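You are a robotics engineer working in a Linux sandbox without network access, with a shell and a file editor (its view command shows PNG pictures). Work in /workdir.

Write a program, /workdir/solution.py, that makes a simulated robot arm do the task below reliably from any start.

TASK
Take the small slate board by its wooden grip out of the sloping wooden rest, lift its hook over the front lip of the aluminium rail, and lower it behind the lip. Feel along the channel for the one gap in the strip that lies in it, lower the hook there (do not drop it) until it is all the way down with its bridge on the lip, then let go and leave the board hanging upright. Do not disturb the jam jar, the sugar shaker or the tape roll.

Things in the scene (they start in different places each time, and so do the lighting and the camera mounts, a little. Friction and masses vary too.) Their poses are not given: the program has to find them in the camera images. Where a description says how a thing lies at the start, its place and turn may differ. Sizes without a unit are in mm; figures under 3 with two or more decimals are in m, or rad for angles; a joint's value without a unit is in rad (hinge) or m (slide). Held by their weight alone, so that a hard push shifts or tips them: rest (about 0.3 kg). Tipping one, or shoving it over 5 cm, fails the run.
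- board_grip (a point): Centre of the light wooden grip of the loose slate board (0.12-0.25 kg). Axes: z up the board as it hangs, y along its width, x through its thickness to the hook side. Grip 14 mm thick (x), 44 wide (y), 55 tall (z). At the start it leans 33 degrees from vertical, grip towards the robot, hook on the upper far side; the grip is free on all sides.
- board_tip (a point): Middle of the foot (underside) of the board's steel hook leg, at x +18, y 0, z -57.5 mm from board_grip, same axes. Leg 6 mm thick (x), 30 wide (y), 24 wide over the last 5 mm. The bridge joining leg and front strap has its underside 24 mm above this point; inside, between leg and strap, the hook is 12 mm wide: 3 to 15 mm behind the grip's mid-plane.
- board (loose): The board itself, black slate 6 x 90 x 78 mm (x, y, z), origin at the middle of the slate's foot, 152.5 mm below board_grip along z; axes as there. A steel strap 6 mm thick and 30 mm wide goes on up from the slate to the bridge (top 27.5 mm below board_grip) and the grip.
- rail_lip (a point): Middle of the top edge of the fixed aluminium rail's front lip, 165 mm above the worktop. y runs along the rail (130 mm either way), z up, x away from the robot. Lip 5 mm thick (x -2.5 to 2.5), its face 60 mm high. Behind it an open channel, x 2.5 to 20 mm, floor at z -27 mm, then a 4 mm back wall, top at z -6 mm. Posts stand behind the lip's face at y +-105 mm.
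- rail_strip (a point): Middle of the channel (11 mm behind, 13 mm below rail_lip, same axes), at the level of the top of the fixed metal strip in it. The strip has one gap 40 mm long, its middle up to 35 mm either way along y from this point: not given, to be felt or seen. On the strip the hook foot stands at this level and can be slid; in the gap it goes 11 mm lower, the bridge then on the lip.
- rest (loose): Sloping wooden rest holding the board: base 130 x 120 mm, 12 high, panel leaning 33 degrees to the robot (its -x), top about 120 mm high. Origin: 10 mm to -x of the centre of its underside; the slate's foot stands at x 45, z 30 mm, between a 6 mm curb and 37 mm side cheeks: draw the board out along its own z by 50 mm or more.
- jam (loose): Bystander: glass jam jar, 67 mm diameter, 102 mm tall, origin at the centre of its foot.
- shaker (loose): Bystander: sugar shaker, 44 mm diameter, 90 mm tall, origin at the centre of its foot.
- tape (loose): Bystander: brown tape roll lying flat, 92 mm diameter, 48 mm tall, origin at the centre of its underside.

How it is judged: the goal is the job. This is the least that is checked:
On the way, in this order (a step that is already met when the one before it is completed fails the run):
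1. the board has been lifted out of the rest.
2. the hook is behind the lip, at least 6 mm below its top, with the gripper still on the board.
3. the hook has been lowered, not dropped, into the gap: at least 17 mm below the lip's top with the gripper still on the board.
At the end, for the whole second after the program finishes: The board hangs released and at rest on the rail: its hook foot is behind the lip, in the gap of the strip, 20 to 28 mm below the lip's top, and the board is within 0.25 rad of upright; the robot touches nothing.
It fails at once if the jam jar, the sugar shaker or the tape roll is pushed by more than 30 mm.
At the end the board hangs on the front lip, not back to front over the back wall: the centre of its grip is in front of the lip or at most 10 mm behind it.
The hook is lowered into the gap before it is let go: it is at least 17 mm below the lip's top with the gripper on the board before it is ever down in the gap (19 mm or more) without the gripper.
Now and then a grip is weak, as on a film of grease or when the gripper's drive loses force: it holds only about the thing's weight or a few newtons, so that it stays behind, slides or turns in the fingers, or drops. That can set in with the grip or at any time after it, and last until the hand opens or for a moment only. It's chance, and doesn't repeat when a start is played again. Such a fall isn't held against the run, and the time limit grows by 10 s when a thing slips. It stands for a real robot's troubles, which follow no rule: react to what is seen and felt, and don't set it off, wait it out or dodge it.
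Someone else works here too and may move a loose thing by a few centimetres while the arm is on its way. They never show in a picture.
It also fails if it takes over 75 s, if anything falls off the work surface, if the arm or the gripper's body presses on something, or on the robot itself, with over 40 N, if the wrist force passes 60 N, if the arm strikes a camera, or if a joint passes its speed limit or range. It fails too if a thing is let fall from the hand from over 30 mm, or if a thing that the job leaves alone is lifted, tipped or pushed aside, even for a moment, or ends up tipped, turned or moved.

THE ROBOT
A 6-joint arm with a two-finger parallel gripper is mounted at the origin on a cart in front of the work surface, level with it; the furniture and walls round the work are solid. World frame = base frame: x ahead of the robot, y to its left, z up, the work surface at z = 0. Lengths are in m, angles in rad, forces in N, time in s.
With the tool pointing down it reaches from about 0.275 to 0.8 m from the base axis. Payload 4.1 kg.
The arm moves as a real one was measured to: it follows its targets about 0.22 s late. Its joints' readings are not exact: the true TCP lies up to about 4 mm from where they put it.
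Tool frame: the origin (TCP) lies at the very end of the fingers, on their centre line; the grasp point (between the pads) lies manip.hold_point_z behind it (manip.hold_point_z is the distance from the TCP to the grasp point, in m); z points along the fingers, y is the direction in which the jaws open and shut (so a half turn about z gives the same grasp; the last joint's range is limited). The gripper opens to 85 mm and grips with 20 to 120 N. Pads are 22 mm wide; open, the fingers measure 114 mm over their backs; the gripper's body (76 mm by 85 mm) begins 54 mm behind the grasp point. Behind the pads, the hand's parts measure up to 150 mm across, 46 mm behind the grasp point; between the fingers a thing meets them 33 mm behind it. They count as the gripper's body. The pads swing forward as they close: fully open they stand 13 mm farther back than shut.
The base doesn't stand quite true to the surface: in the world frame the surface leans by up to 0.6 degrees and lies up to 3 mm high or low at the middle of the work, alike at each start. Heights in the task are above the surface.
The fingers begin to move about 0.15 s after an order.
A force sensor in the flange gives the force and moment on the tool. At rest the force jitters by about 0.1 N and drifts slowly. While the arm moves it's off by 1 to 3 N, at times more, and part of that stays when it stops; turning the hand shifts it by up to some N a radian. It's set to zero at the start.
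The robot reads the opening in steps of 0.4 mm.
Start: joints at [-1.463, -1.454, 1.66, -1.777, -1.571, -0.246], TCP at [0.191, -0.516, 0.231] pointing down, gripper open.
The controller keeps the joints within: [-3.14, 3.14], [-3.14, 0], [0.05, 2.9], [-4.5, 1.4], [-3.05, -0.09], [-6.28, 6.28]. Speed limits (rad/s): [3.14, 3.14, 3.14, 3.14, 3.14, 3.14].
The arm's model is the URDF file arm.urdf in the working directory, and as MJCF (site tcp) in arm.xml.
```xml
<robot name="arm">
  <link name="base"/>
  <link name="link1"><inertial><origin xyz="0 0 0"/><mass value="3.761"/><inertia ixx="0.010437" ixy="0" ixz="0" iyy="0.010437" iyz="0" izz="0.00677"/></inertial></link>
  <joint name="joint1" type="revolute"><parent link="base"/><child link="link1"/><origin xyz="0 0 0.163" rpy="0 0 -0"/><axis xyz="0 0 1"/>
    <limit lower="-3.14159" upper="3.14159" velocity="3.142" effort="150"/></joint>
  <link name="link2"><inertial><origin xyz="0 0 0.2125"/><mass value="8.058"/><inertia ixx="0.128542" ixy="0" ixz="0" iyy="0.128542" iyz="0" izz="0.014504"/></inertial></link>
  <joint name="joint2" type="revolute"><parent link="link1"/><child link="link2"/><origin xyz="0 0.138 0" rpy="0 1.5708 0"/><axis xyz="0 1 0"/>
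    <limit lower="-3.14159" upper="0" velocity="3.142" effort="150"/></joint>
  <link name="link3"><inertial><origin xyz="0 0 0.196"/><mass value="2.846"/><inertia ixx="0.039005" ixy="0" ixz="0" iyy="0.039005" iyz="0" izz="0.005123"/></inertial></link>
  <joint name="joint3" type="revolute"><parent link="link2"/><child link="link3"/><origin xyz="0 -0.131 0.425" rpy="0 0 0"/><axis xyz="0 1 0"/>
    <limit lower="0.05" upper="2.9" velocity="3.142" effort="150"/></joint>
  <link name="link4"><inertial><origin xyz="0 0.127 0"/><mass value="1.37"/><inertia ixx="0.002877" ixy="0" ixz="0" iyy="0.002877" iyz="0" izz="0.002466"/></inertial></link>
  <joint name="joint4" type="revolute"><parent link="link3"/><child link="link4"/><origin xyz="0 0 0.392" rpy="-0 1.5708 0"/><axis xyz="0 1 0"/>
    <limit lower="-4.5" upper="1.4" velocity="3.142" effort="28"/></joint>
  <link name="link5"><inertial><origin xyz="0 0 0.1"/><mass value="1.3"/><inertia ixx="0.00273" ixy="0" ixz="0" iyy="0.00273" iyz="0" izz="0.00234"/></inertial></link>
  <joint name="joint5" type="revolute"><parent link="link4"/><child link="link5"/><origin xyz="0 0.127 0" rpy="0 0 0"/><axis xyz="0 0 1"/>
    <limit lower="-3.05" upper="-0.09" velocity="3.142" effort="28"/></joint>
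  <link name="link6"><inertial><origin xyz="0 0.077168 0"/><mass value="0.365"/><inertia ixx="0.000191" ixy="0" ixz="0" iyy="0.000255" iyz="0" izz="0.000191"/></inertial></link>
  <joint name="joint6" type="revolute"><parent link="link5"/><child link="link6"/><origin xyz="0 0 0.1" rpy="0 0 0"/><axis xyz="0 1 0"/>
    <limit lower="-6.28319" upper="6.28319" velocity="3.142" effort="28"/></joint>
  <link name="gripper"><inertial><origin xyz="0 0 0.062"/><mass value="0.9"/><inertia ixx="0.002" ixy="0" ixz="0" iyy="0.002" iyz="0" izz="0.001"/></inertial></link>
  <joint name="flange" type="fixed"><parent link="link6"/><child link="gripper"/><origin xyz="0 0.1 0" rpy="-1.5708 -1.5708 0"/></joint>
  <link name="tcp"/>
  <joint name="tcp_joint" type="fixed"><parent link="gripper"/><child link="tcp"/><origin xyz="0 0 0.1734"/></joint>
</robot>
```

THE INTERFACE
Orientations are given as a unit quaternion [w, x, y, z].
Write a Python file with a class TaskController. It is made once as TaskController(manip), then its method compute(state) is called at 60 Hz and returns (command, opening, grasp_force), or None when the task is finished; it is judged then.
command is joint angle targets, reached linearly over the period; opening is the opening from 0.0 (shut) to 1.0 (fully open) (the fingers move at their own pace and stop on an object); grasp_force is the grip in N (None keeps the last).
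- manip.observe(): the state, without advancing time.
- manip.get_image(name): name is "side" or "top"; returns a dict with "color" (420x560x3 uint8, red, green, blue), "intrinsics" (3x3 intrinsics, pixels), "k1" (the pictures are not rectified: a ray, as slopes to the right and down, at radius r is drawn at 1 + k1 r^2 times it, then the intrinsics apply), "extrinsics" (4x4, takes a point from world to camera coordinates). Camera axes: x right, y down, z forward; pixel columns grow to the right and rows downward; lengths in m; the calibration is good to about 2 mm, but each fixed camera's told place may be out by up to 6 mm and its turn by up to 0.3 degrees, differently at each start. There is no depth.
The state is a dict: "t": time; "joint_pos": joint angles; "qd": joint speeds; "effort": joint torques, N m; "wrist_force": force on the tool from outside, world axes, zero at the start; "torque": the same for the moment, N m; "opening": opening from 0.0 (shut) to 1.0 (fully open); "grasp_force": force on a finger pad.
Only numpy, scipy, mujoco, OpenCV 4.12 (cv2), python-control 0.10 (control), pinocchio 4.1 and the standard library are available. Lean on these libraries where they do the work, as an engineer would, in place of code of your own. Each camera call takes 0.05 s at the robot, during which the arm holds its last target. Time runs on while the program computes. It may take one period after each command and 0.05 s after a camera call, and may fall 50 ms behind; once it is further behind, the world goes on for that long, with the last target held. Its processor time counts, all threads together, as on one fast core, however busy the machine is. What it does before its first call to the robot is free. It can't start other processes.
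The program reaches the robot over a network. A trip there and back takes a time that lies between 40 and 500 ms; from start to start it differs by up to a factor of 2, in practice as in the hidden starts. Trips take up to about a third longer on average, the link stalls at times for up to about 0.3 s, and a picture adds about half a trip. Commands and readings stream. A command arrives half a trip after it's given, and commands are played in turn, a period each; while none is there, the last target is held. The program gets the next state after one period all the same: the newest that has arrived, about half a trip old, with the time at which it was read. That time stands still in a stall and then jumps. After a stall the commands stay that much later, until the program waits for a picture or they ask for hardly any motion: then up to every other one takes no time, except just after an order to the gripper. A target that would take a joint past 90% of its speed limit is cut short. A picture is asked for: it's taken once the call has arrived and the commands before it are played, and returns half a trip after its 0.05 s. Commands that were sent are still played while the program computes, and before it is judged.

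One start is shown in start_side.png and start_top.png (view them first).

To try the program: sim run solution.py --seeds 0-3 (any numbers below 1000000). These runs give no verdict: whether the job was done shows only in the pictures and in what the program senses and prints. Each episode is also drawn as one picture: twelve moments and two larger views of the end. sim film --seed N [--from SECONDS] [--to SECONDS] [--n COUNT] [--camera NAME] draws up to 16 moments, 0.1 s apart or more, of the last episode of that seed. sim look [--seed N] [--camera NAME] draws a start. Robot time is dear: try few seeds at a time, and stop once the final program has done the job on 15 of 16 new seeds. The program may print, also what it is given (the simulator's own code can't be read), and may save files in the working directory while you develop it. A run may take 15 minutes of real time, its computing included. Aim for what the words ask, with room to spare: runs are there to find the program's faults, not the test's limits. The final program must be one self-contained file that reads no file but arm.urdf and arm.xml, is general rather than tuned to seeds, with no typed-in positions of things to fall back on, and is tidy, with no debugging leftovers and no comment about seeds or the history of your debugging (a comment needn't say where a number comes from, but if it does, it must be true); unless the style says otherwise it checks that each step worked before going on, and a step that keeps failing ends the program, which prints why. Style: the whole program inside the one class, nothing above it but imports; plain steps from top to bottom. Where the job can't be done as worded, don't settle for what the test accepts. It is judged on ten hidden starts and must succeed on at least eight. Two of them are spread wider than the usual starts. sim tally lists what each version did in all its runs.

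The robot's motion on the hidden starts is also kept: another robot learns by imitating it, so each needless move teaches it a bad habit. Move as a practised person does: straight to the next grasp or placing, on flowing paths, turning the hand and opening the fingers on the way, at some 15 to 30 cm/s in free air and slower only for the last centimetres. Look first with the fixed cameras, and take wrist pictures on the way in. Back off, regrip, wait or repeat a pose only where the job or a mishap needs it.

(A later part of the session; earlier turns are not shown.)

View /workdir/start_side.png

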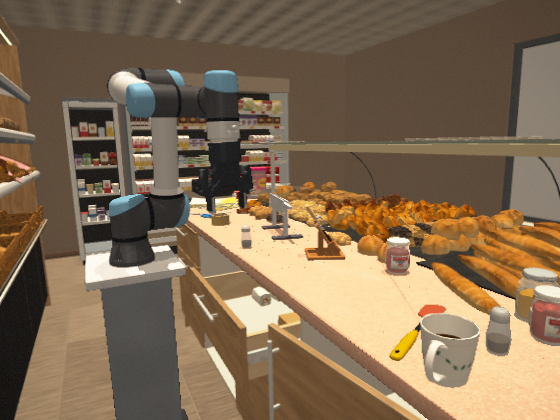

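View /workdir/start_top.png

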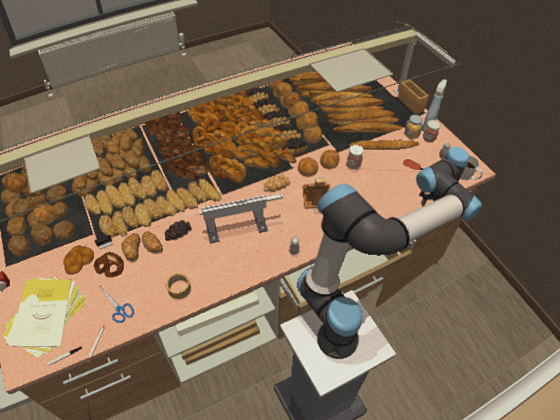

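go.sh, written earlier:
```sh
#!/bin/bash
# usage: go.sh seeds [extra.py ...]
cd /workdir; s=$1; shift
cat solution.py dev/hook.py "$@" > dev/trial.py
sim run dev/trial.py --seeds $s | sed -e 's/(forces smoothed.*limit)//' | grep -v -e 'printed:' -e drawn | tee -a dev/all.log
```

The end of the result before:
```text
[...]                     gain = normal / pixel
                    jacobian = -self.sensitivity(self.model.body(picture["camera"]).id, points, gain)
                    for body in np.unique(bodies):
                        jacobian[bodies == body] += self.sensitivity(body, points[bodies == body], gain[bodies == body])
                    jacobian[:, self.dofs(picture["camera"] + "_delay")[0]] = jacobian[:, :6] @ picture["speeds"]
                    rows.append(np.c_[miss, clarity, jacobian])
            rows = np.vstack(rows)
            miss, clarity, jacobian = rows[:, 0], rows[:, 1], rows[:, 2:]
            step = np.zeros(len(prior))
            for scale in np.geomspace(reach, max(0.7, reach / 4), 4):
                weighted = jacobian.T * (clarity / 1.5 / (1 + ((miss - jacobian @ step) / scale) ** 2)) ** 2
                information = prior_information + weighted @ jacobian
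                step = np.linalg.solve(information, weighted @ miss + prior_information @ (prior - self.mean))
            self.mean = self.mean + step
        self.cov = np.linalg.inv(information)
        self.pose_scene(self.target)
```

```bash
cd /workdir && cat -n solution.py | sed -n 1,470p
```

```bash
cd /workdir && cat -n solution.py | sed -n 471,940p
```

```bash
cd /workdir && cat dev/go.sh; ls; sim tally | tail -40
```

```text
     1	import contextlib
     2	
     3	import cv2
     4	import mujoco
     5	import numpy as np
     6	import pinocchio as pin
     7	from scipy.interpolate import BSpline, CubicHermiteSpline
     8	from scipy.ndimage import uniform_filter1d
     9	
    10	
    11	class TaskController:
    12	    """Takes the slate board out of its rest and hangs it in the gap of the rail.
    13	
    14	    The arm, the cameras and the things are one MuJoCo model whose joints are the unknowns:
    15	    the things' poses and the errors of the cameras and of the arm's readings. A Kalman filter
    16	    fits the model's outlines to the edges in the pictures. The steps of the job are generators
    17	    that yield once per control period.
    18	    """
    19	
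    20	    class Mishap(Exception):
    21	        """A step did not work: look for the board and go on from wherever it is."""
    22	
    23	    class Stuck(Exception):
    24	        """The job cannot go on."""
    25	
    26	    DT = 1 / 60
    27	    STROKE = 0.085
    28	    TCP = 0.1734
    29	    LEAN = np.radians(33)
    30	    LIP_HEIGHT = 0.165
    31	    TIP = np.array([0.018, 0.0, -0.0575])  # from the grip: the hook's foot, the slate's foot and its middle
    32	    FOOT = np.array([0.0, 0.0, -0.1525])
    33	    SLATE = np.array([0.0, 0.0, -0.1135])
    34	    CHANNEL = 0.009  # the hook's foot behind the lip when the lip is in the middle of the hook
    35	    SEATED = 0.024  # the hook's foot below the lip's top when the bridge is on the lip
    36	    INSET = dict(side=0.1, top=0.3)  # pixels by which the things look smaller than their sharp-edged boxes
    37	    PLACES = ("resting", "held", "hanging", "lying")
    38	
    39	    # Boxes (x from, to, y from, to, z from, to), in mm.
    40	    BOARD = [(-3, 3, -45, 45, -152.5, -74.5), (-3, 3, -15, 15, -74.5, -27.5), (3, 21, -15, 15, -33.5, -27.5),
    41	             (15, 21, -15, 15, -57.5, -33.5), (-7, 7, -22, 22, -27.5, 27.5)]
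    42	    REST = [(-55, 75, -60, 60, 0, 12), (25, 50, -46, 46, 12, 26),
    43	            (-8.5, 2.5, 27, 37.5, 12, 88), (-8.5, 2.5, -37.5, -27, 12, 88)]
    44	    CRADLE = [(-13, -3, -47, 47, -8, 111.5), (-3, 12.5, -47, 47, -8, 0),
    45	              (-13, 8.5, 47, 55.5, -8, 37), (-13, 8.5, -55.5, -47, -8, 37)]
    46	    RAIL = [(-2.5, 2.5, -130, 130, 105, 165), (2.5, 24, -130, 130, 134, 138), (20, 24, -130, 130, 138, 159),
    47	            (2.5, 18.5, 92.5, 117.5, 8, 134), (2.5, 18.5, -117.5, -92.5, 8, 134),
    48	            (-46, 80, 83.5, 126.5, 0, 8), (-46, 80, -126.5, -83.5, 0, 8)]
    49	    STRIP = [(3, 19.5, 20, 172.5, 138, 152), (3, 19.5, -172.5, -20, 138, 152)]
    50	    PALM = [(-38, 38, -43, 43, 50, 100), (-20, 20, -72, 72, 65, 128)]
    51	    FINGER = [(-11, 11, -7, 7, -45, 0)]
    52	    KEEP_OUT = [(300, 1200, -900, 900, -100, -2), (720, 1200, -900, 900, 335, 400), (700, 1200, -900, 900, 0, 100)]
    53	    # Cylinders and capsules (link, both ends, radius) and bystanders' cylinders (radius, z from, to), in mm.
    54	    TUBES = [("link2", (0, 0, 110, 0, 0, 320), 42.5), ("link3", (0, 0, 110, 0, 0, 320), 37.3),
    55	             ("link4", (0, 55, 0, 0, 80, 0), 37.5), ("link5", (0, 0, 100, 0, 50, 100), 37.5),
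    56	             ("link6", (0, 50, 0, 0, 95, 0), 37.5), ("gripper", (0, 0, 3, 0, 0, 40), 37.5)]
    57	    HOUSINGS = [("link1", (0, 0, -150, 0, 0, 40), 66), ("link2", (0, -110, 0, 0, 30, 0), 64),
    58	                ("link2", (0, 0, 0, 0, 0, 50), 60), ("link2", (0, -110, 425, 0, 30, 425), 64),
    59	                ("link2", (0, 0, 380, 0, 0, 425), 60), ("link3", (0, 0, 0, 0, 0, 50), 60),
    60	                ("link3", (0, -35, 392, 0, 15, 392), 44), ("link4", (0, 127, -35, 0, 127, 50), 42),
    61	                ("link4", (0, 105, 0, 0, 127, 0), 36), ("link5", (0, -35, 100, 0, -25, 100), 44)]
    62	    BYSTANDERS = dict(jam=[(33.5, 0, 80), (31, 80, 102)], shaker=[(21, 0, 42), (18.5, 42, 66), (16.5, 66, 87)], tape=[(46, 0, 48)])
    63	
    64	    def __init__(self, manip):
    65	        self.manip = manip
    66	        self.build_scene()
    67	        self.state = manip.observe()
    68	        self.target = np.array(self.state["joint_pos"])
    69	        self.opening, self.force = 1.0, 60.0
    70	        self.holding, self.width = False, 0.0
    71	        self.last_slate = None
    72	        self.steps = self.job()
    73	
    74	    def compute(self, state):
    75	        self.state = state
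    76	        try:
    77	            next(self.steps)
    78	        except StopIteration:
    79	            return None
    80	        except self.Stuck as reason:
    81	            print(f"Giving up: {reason}.")
    82	            return None
    83	        return self.target, self.opening, self.force
    84	
    85	    # ---- The job
    86	
    87	    def job(self):
    88	        self.survey()
    89	        place = "resting"
    90	        for _ in range(6):
    91	            try:
    92	                if place == "lying":
    93	                    yield from self.recover_fallen_board()
    94	                else:
    95	                    yield from self.take(place)
    96	                    if place == "resting":
    97	                        yield from self.carry_to_rail()
    98	                    yield from self.lower_into_gap()
    99	                yield from self.let_go()
   100	            except self.Mishap as mishap:
   101	                print(f"Mishap: {mishap}.")
   102	                yield from self.back_off()
   103	            place = yield from self.find_board()
   104	            if place == "hanging" and self.hook("hanging")[2] > self.SEATED - 0.004:
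   105	                print("The board hangs in the gap.")
   106	                return
   107	        raise self.Stuck("the board is still not hung after six attempts")
   108	
   109	    def survey(self):
   110	        """Calibrate the cameras on the arm, then find the rail, the gap in its strip and the rest."""
   111	        side, top = self.first_pictures = pictures = self.look("side", "top")
   112	        self.show("resting")
   113	        self.track(pictures, ["arm"], (4, 3, 2))
   114	        guesses = self.search([top], "rail", 4, rail_x=np.arange(0.36, 0.72, 0.005),
   115	                              rail_y=np.arange(-0.1, 0.45, 0.01), rail_yaw=np.arange(-0.6, 0.61, 0.06))
   116	        self.choose(guesses, pictures, "rail")
   117	        guesses = self.search([side], "rest", 3, rest_x=np.arange(0.36, 0.74, 0.005),
   118	                              rest_y=np.arange(-0.54, 0.08, 0.012), rest_yaw=np.arange(-1.25, 0.85, 0.12))
   119	        self.choose(guesses, pictures, "rest")
   120	        self.mean, = self.search([top], "strip", 1, strip_y=np.arange(-0.04, 0.04, 0.001))
   121	        self.track(pictures, ["rail", "strip", "rest", "resting"], (2, 1.5, 1.5))
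   122	        for thing in ("rail", "rest"):
   123	            if self.match(pictures, thing) < 0.2:
   124	                raise self.Stuck(f"the {thing} is not to be seen")
   125	
   126	    def take(self, place):
   127	        """Grip the board by the flat faces of its grip, in the rest or on the rail."""
   128	        grasps = [self.frame((0, 0, -0.016), (np.pi, 0, turn)) for turn in (np.pi / 2, -np.pi / 2)]
   129	        grasp = max(grasps, key=lambda g: self.hand().rotation[:, 1] @ (self.pose(place) * g).rotation[:, 1])
   130	
   131	        def above(height):
   132	            return self.pose(place) * self.frame((0.001, 0, height)) * grasp
   133	
   134	        self.opening, self.force = 0.6, 60.0
   135	        if np.linalg.norm(self.hand().translation - above(0.08).translation) > 0.06:
   136	            yield from self.glide([(above(0.15), 0.3), (above(0.08), 0.2)])
   137	            if place == "resting":
   138	                pictures = self.look("top", "side")
   139	                self.update_rest(pictures, "resting")
   140	                if self.match(pictures, "rest") < 0.2:
   141	                    raise self.Stuck("the rest is no longer to be seen")
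   142	        yield from self.glide([(above(0.06), 0.15), (above(0.02), 0.12), (above(0), 0.08)])
   143	        yield from self.grip(place, 0.014)
   144	
   145	    def grip(self, place, width):
   146	        """Close the fingers and check that they stop on something of the right width."""
   147	        self.opening, self.width = 0.0, width
   148	        yield from self.wait(1.5, until=lambda: self.state["grasp_force"] > 40 or self.state["opening"] < 0.05)
   149	        if abs(self.state["opening"] * self.STROKE - width) > 0.004:
   150	            raise self.Mishap("the fingers missed the board")
   151	        self.holding = True
   152	        self.attach(self.hand().inverse() * self.pose(place))
   153	        self.show("held")
   154	
   155	    def carry_to_rail(self):
   156	        """Draw the board out along its own z and swing it, about its foot, to above the channel."""
   157	        foot = self.frame(self.FOOT)
   158	        start = self.hand() * self.in_hand() * foot
   159	        risen = start * self.frame((0.005, 0, 0.11))
   160	        behind_rail = self.gap().actInv(risen.translation)[0]
   161	        risen.translation[2] = np.interp(behind_rail, (-0.06, -0.02), (0.165, 0.21))
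   162	        over = self.hooked(-0.03, -0.09, 0) * foot
   163	        over.translation[2] = risen.translation[2]
   164	        yield from self.glide([(start * self.frame((0, 0, 0.015)), 0.1), (start * self.frame((0.004, 0, 0.075)), 0.2),
   165	                               (risen, 0.28), (over, 0.28),
   166	                               (self.hooked(-0.003, -0.04, -0.055) * foot, 0.2),
   167	                               (self.hooked(self.CHANNEL - 0.002, -0.025, -0.042) * foot, 0.1)],
   168	                              self.in_hand() * foot, self.check_draw)
   169	
   170	    def check_draw(self):
   171	        if self.state["grasp_force"] < self.force / 2 and self.over_rest():
   172	            raise self.Mishap("the grip is too weak to carry the board")
   173	
   174	    def lower_into_gap(self):
   175	        """Lower the hook where the gap is seen; if it stops short on the strip, feel along for the gap."""
   176	        for _ in range(4):
   177	            self.update_held(self.look("side", "top"))
   178	            x, y, depth = self.hook()
   179	            behind_lip = depth > 0.009 and 0 < x < 0.02
   180	            if behind_lip and depth > self.SEATED - 0.004:
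   181	                return
   182	            if behind_lip:
   183	                yield from self.move_hook((self.CHANNEL, y, depth - 0.003, 0.03))
   184	                yield from self.feel_along_strip()
   185	            else:
   186	                if depth > -0.007:
   187	                    yield from self.move_hook((x, y, -0.014, 0.06))
   188	                yield from self.move_hook((self.CHANNEL, 0, min(depth / 2, -0.014), 0.12), (self.CHANNEL, 0, -0.005, 0.05))
   189	            touched = yield from self.press(self.hooked(self.CHANNEL, 0, self.SEATED), self.gap())
   190	            if touched and abs(self.hook()[2] - self.SEATED) < 0.004:
   191	                return
   192	        if self.hook()[2] < 0.009:
   193	            raise self.Stuck("the hook will not go behind the lip")
   194	        raise self.Mishap("the hook will not go down into the gap")
   195	
   196	    def move_hook(self, *guides):
   197	        yield from self.glide([(self.hooked(x, y, depth), speed) for x, y, depth, speed in guides], self.in_hand())
   198	
   199	    def feel_along_strip(self):
   200	        """Slide the hook's foot along the strip under a light load, towards the seen gap first, until it sinks."""
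   201	        if not (yield from self.press(self.hooked(self.CHANNEL, 0, self.hook()[2] + 0.003), self.gap())):
   202	            return
   203	        _, y, level = self.hook()
   204	        gap_offset, = self.mean[self.dofs("strip_y")]
   205	        hand_on_board, force_at_rest = self.in_hand().inverse(), self.state["wrist_force"]
   206	        for direction in (-1, 1) if y > 0 else (1, -1):
   207	            while direction * (y + gap_offset) < 0.045:
   208	                _, reached, depth = self.hook()
   209	                if depth > level + 0.0008:
   210	                    return
   211	                if (force_at_rest - self.state["wrist_force"]) @ self.gap().rotation[:, 1] * direction > 9:
   212	                    y = reached
   213	                    break
   214	                y = np.clip(y + direction * 0.012 * self.DT, reached - 0.004, reached + 0.004)
   215	                self.target = self.solve(self.hooked(self.CHANNEL, y, depth + 0.0005) * hand_on_board, self.target)
   216	                yield from self.tick()
   217	
   218	    def let_go(self):
   219	        """Open the fingers and draw them back off the board."""
   220	        self.holding = False
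   221	        self.last_slate = (self.hand() * self.in_hand()).act(self.SLATE)
   222	        self.opening = (self.width + 0.025) / self.STROKE
   223	        yield from self.wait(2, until=lambda: self.state["opening"] * self.STROKE > self.width + 0.003)
   224	        yield from self.glide([(self.hand() * self.frame((0, 0, -0.08)), 0.2)])
   225	
   226	    # ---- Recovery
   227	
   228	    def back_off(self):
   229	        """After a mishap, set the board down if it is still in the hand, and get the fingers off it."""
   230	        if self.holding and self.over_rest():
   231	            with contextlib.suppress(self.Mishap):
   232	                yield from self.press(self.seat(), self.seat())
   233	        if self.width:
   234	            yield from self.let_go()
   235	        else:
   236	            yield from self.glide([(self.hand() * self.frame((0, 0, -0.02)), 0.1)])
   237	            self.opening = 0.6
   238	            yield from self.wait(0.3)
   239	
   240	    def over_rest(self):
   241	        board = self.hand() * self.in_hand()
   242	        x, y, z = self.pose("resting").actInv(board.translation)
   243	        return np.hypot(x, y) < 0.008 and z < 0.09
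   244	
   245	    def find_board(self):
   246	        """Look for the board on the rail, on the worktop and in the rest; move the arm if it is in the way."""
   247	        for lookout in (None, self.pose("rest"), self.gap()):
   248	            if lookout is not None:
   249	                yield from self.follow(self.travel(self.overhead(lookout.translation, self.target)))
   250	            pictures = self.look("side", "top")
   251	            if self.see_hanging(pictures):
   252	                return "hanging"
   253	            self.show(None)
   254	            self.update_rest(pictures)
   255	            if self.see_resting(pictures):
   256	                return "resting"
   257	            if self.see_lying(pictures):
   258	                self.see_bystanders(pictures + self.first_pictures)
   259	                return "lying"
   260	        raise self.Stuck("the board is neither on the rail, nor in the rest, nor lying on the worktop")
   261	
   262	    def recover_fallen_board(self):
   263	        """Pick the board up by its edges and take it as far as the arm can: to the rail, the rest or a clear spot."""
   264	        destination, end, width, approach, carry = self.plan_recovery()
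   265	        self.opening, self.force = 0.75, 120.0
   266	        yield from self.follow(approach)
   267	        yield from self.grip("lying", width)
   268	        yield from self.follow(carry)
   269	        if destination == "rail":
   270	            yield from self.lower_into_gap()
   271	        elif destination == "rest":
   272	            self.update_held(self.look("side", "top"))
   273	            yield from self.glide([(end * self.frame((0.002, 0, 0.06)), 0.06), (end * self.frame((0.001, 0, 0.042)), 0.04)],
   274	                                  self.in_hand())
   275	            yield from self.press(end, end)
   276	        else:
   277	            yield from self.press(end, self.frame())
   278	
   279	    def plan_recovery(self):
   280	        """The destination, the board's pose there, the width gripped, and clear paths to the board and on from it."""
   281	        by_grip = self.plan_pickups(0.0, 0.044, (50, 40, 32, 60, 70))
   282	        options = [("rail", self.hooked(self.CHANNEL, 0, self.SEATED), by_grip), ("rest", self.seat(), by_grip)]
   283	        if len(by_grip) < 6:
   284	            steep = self.plan_pickups(-0.048, 0.030, (80, 100, 120)) + self.plan_pickups(-0.005, 0.044, (80, 100, 120))
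   285	            options += [("worktop", end, steep) for end in self.clear_spots()]
   286	        for destination, end, pickups in options:
   287	            for grasp, width, approach, lift in pickups:
   288	                carry = self.plan_carry(lift, grasp, destination, end)
   289	                if carry is not None:
   290	                    return destination, end, width, approach, carry
   291	        raise self.Stuck("the arm has no safe way to pick up the fallen board and hang it")
   292	
   293	    def edge_grasps(self, board, along, slant):
   294	        """Both grasps across a lying board's width, the fingers slanted so many degrees from its z and clear of the worktop."""
   295	        turned = self.frame((0, 0, along), (0, np.pi + np.sign(board.rotation[2, 0]) * np.radians(slant), 0))
   296	        at = board * turned
   297	        room = at.translation[2] - self.pose("table").translation[2] - 0.011 * abs(at.rotation[2, 0])
   298	        return [turned * self.frame((0, 0, min(0.016, room / -at.rotation[2, 2])), (0, 0, turn)) for turn in (0, np.pi)]
   299	
   300	    def plan_pickups(self, along, width, slants):
   301	        """The grasps that can be reached and lifted, drawing the board from under things if need be, with their paths."""
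   302	        board, pickups = self.pose("lying"), []
   303	        for grasp in [grasp for slant in slants for grasp in self.edge_grasps(board, along, slant)]:
   304	            at = board * grasp
   305	            back = at * self.frame((0, 0, -0.07))
   306	            approach = self.travel(self.reach(self.raised(back, 0.2), self.target))
   307	            approach = self.chain(approach, [(back, 0.2), (at * self.frame((0, 0, -0.02)), 0.08), (at, 0.04)])
   308	            if not self.is_clear(approach, at):
   309	                continue
   310	            self.attach(grasp.inverse())
   311	            for draw in (0, 0.05, -0.05, 0.09, -0.09):
   312	                freed = self.raised(at, 0.02)
   313	                freed.translation[:2] += draw * board.rotation[:2, 2]
   314	                lift = self.path([(self.raised(at, 0.015), 0.05), (freed, 0.1), (self.raised(freed, 0.22), 0.2)], approach[-1, :6])
   315	                if self.is_clear(lift, self.raised(freed, 0.22), laden=True):
   316	                    pickups.append((grasp, width, approach, lift))
   317	                    break
   318	        return sorted(pickups, key=lambda pickup: abs(pickup[2][-1, 5] - self.target[5]) > np.pi / 2)
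   319	
   320	    def clear_spots(self):
   321	        """Poses on the worktop, the nearest first, in which the hand has room to come at the grip from a slant."""
   322	        board, poses = self.pose("lying"), []
   323	        for x, y, heading in np.mgrid[0.40:0.56:0.05, -0.55:0.3:0.05, -1:2:2].reshape(3, -1).T:
   324	            turn = heading * np.pi / 2 - np.arctan2(board.rotation[1, 2], board.rotation[0, 2])
   325	            pose = pin.SE3(pin.rpy.rpyToMatrix(0.0, 0.0, turn) @ board.rotation, np.array([x, y, board.translation[2]]))
   326	            at = pose * self.edge_grasps(pose, 0.0, 40)[0]
   327	            rising = self.path([(self.raised(at, 0.15), 0.1)], self.reach(at, self.target))
   328	            if self.is_clear(rising, self.raised(at, 0.15)):
   329	                poses.append(pose)
   330	        return sorted(poses, key=lambda pose: np.linalg.norm(pose.translation - board.translation))
   331	
   332	    def plan_carry(self, lift, grasp, destination, end):
   333	        """A clear path that goes on from the lift to just short of the destination, or None."""
   334	        if destination == "rail":
   335	            over, short = self.hooked(-0.05, 0, -0.12), self.hooked(-0.02, 0, -0.02)
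   336	        elif destination == "rest":
   337	            over, short = self.raised(end * self.frame((0.01, 0, 0.09)), 0.1), end * self.frame((0.015, 0, 0.07))
   338	        else:
   339	            over, short = self.raised(end, 0.23), self.raised(end, 0.012)
   340	        self.attach(grasp.inverse())
   341	        joints = lift[-1, :6]
   342	        if not self.is_clear(self.reach(end * grasp, joints)[None], end * grasp):
   343	            return None
   344	        path = self.chain(np.vstack([lift, self.transfer(joints, self.reach(over * grasp, joints))]), [(short * grasp, 0.15)])
   345	        return path if self.is_clear(path, short * grasp, laden=True) else None
   346	
   347	    def is_clear(self, path, end, laden=False):
   348	        """Whether a path gets to its end within the joints' ranges and without a collision."""
   349	        low, high = self.model.jnt_range[:6].T
   350	        if not self.hand(path[-1, :6]).isApprox(end, 1e-3) or np.any((path[:, :6] < low + 0.05) | (path[:, :6] > high - 0.05)):
   351	            return False
   352	        self.set_fingers(0.75)
   353	        for joints in path[::-1, :6]:
   354	            self.pose_scene(joints)
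   355	            mujoco.mj_collision(self.model, self.data)
   356	            for pair, distance in zip(self.data.contact.geom, self.data.contact.dist):
   357	                if "held" not in self.owner[pair] or laden and distance < -0.003:
   358	                    return False
   359	        return True
   360	
   361	    # ---- Where things are
   362	
   363	    @staticmethod
   364	    def frame(position=(0, 0, 0), rpy=(0, 0, 0)):
   365	        return pin.SE3(pin.rpy.rpyToMatrix(*map(float, rpy)), np.array(position, float))
   366	
   367	    @staticmethod
   368	    def raised(pose, height):
   369	        return pin.SE3(pose.rotation, pose.translation + [0, 0, height])
   370	
   371	    def pose(self, name):
   372	        body = self.data.body(name)
   373	        return pin.SE3(body.xmat.reshape(3, 3), body.xpos)
   374	
   375	    def hand(self, joints=None):
   376	        """The TCP's pose at the given joint readings, by default at the present target."""
   377	        self.pose_scene(self.target if joints is None else joints)
   378	        site = self.data.site("tcp")
   379	        return pin.SE3(site.xmat.reshape(3, 3), site.xpos)
   380	
   381	    def in_hand(self):
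   382	        return self.hand().inverse() * self.pose("held")
   383	
   384	    def seat(self):
   385	        """The board as it stands in the rest."""
   386	        return self.pose("cradle") * self.frame(-self.FOOT)
   387	
   388	    def gap(self):
   389	        """The lip's top edge at the middle of the gap."""
   390	        return self.pose("strip") * self.frame((0, 0, self.LIP_HEIGHT))
   391	
   392	    def hooked(self, x, y, depth):
   393	        """The upright board with its hook's foot x behind the lip, y beside the gap and depth below the lip's top."""
   394	        return self.gap() * self.frame(np.array([x, y, -depth]) - self.TIP)
   395	
   396	    def hook(self, place="held"):
   397	        """Where the hook's foot is now, as x, y and depth."""
   398	        self.pose_scene(self.state["joint_pos"])
   399	        return self.gap().actInv(self.pose(place).act(self.TIP)) * [1, 1, -1]
   400	
   401	    # ---- Motion
   402	
   403	    def tick(self):
   404	        """Let one period pass, minding the board in the hand."""
   405	        yield
   406	        if self.holding and self.state["opening"] * self.STROKE < self.width - 0.005:
   407	            self.holding, self.width = False, 0.0
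   408	            self.last_slate = (self.hand() * self.in_hand()).act(self.SLATE)
   409	            raise self.Mishap("the board slipped out of the fingers")
   410	
   411	    def wait(self, seconds, until=lambda: False):
   412	        for _ in range(round(seconds / self.DT)):
   413	            yield from self.tick()
   414	            if until():
   415	                return
   416	
   417	    def solve(self, goal, joints, rounds=2):
   418	        """Joint targets, near the given ones, that put the TCP at the goal."""
   419	        jacobian = np.zeros((6, self.model.nv))
   420	        for _ in range(rounds):
   421	            hand = self.hand(joints)
   422	            mujoco.mj_jacSite(self.model, self.data, jacobian[:3], jacobian[3:], 0)
   423	            error = np.concatenate([goal.translation - hand.translation, pin.log3(goal.rotation @ hand.rotation.T)])
   424	            step = np.linalg.solve(jacobian[:, :6], error)
   425	            joints = joints + step / max(1, np.abs(step).max() / 0.3)
   426	        return joints
   427	
   428	    def overhead(self, point, joints):
   429	        """Joints with the hand pointing down from high above a point, its last joint as given."""
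   430	        bearing = np.arctan2(point[1], point[0])
   431	        goal = self.frame((0.48 * np.cos(bearing), 0.48 * np.sin(bearing), 0.34), (np.pi, 0, bearing))
   432	        solved = self.solve(goal, np.array([bearing - 0.28, -1.6, 1.6, -np.pi / 2, -np.pi / 2, 0]), 20)
   433	        return np.r_[solved[:5], joints[5]]
   434	
   435	    def reach(self, goal, joints):
   436	        """Joints for a far goal, elbow up, with the last joint turned as little as may be from the given one."""
   437	        seed = self.overhead(goal.translation, joints)
   438	        jaws = self.hand(seed).rotation.T @ goal.rotation[:, 1]
   439	        seed[5] += np.arctan2(-jaws[0], jaws[1])
   440	        solved = self.solve(goal, seed, 20)
   441	        turns = solved[5] + 2 * np.pi * np.arange(-2, 3)
   442	        solved[5] = min(turns[np.abs(turns) < 5.5], key=lambda angle: abs(angle - joints[5]))
   443	        return solved
   444	
   445	    def path(self, waypoints, joints, tool=None):
   446	        """Rows of joints and speed limit that take a frame on the hand along a spline through (pose, speed) guides."""
   447	        tool = pin.SE3.Identity() if tool is None else tool
   448	        start = self.hand(joints) * tool
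   449	        guides = [[*start.translation, 0, 0, 0, waypoints[0][1]]]
   450	        guides += [[*pose.translation, *pin.log3(pose.rotation @ start.rotation.T), speed] for pose, speed in waypoints]
   451	        degree = min(2, len(waypoints))
   452	        knots = np.r_[np.zeros(degree), np.linspace(0, 1, len(guides) - degree + 1), np.ones(degree)]
   453	        rows = BSpline(knots, np.array(guides), degree)(np.linspace(0, 1, 16 * len(waypoints)))
   454	        for row in rows:
   455	            joints = self.solve(pin.SE3(pin.exp3(row[3:6]) @ start.rotation, row[:3]) * tool.inverse(), joints)
   456	            row[:6] = joints
   457	        return rows
   458	
   459	    def chain(self, path, waypoints):
   460	        return np.vstack([path, self.path(waypoints, path[-1, :6])])
   461	
   462	    @staticmethod
   463	    def transfer(start, end):
   464	        return np.linspace([*start, 0.25], [*end, 0.25], 40)
   465	
   466	    def travel(self, joints):
   467	        """A path from here to high-up joints, rising first if the hand is down among the things."""
   468	        hand = self.hand()
   469	        rise = self.path([(self.raised(hand, max(0, 0.24 - hand.translation[2])), 0.25)], self.target)
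   470	        return np.vstack([rise, self.transfer(rise[-1, :6], joints)])
```

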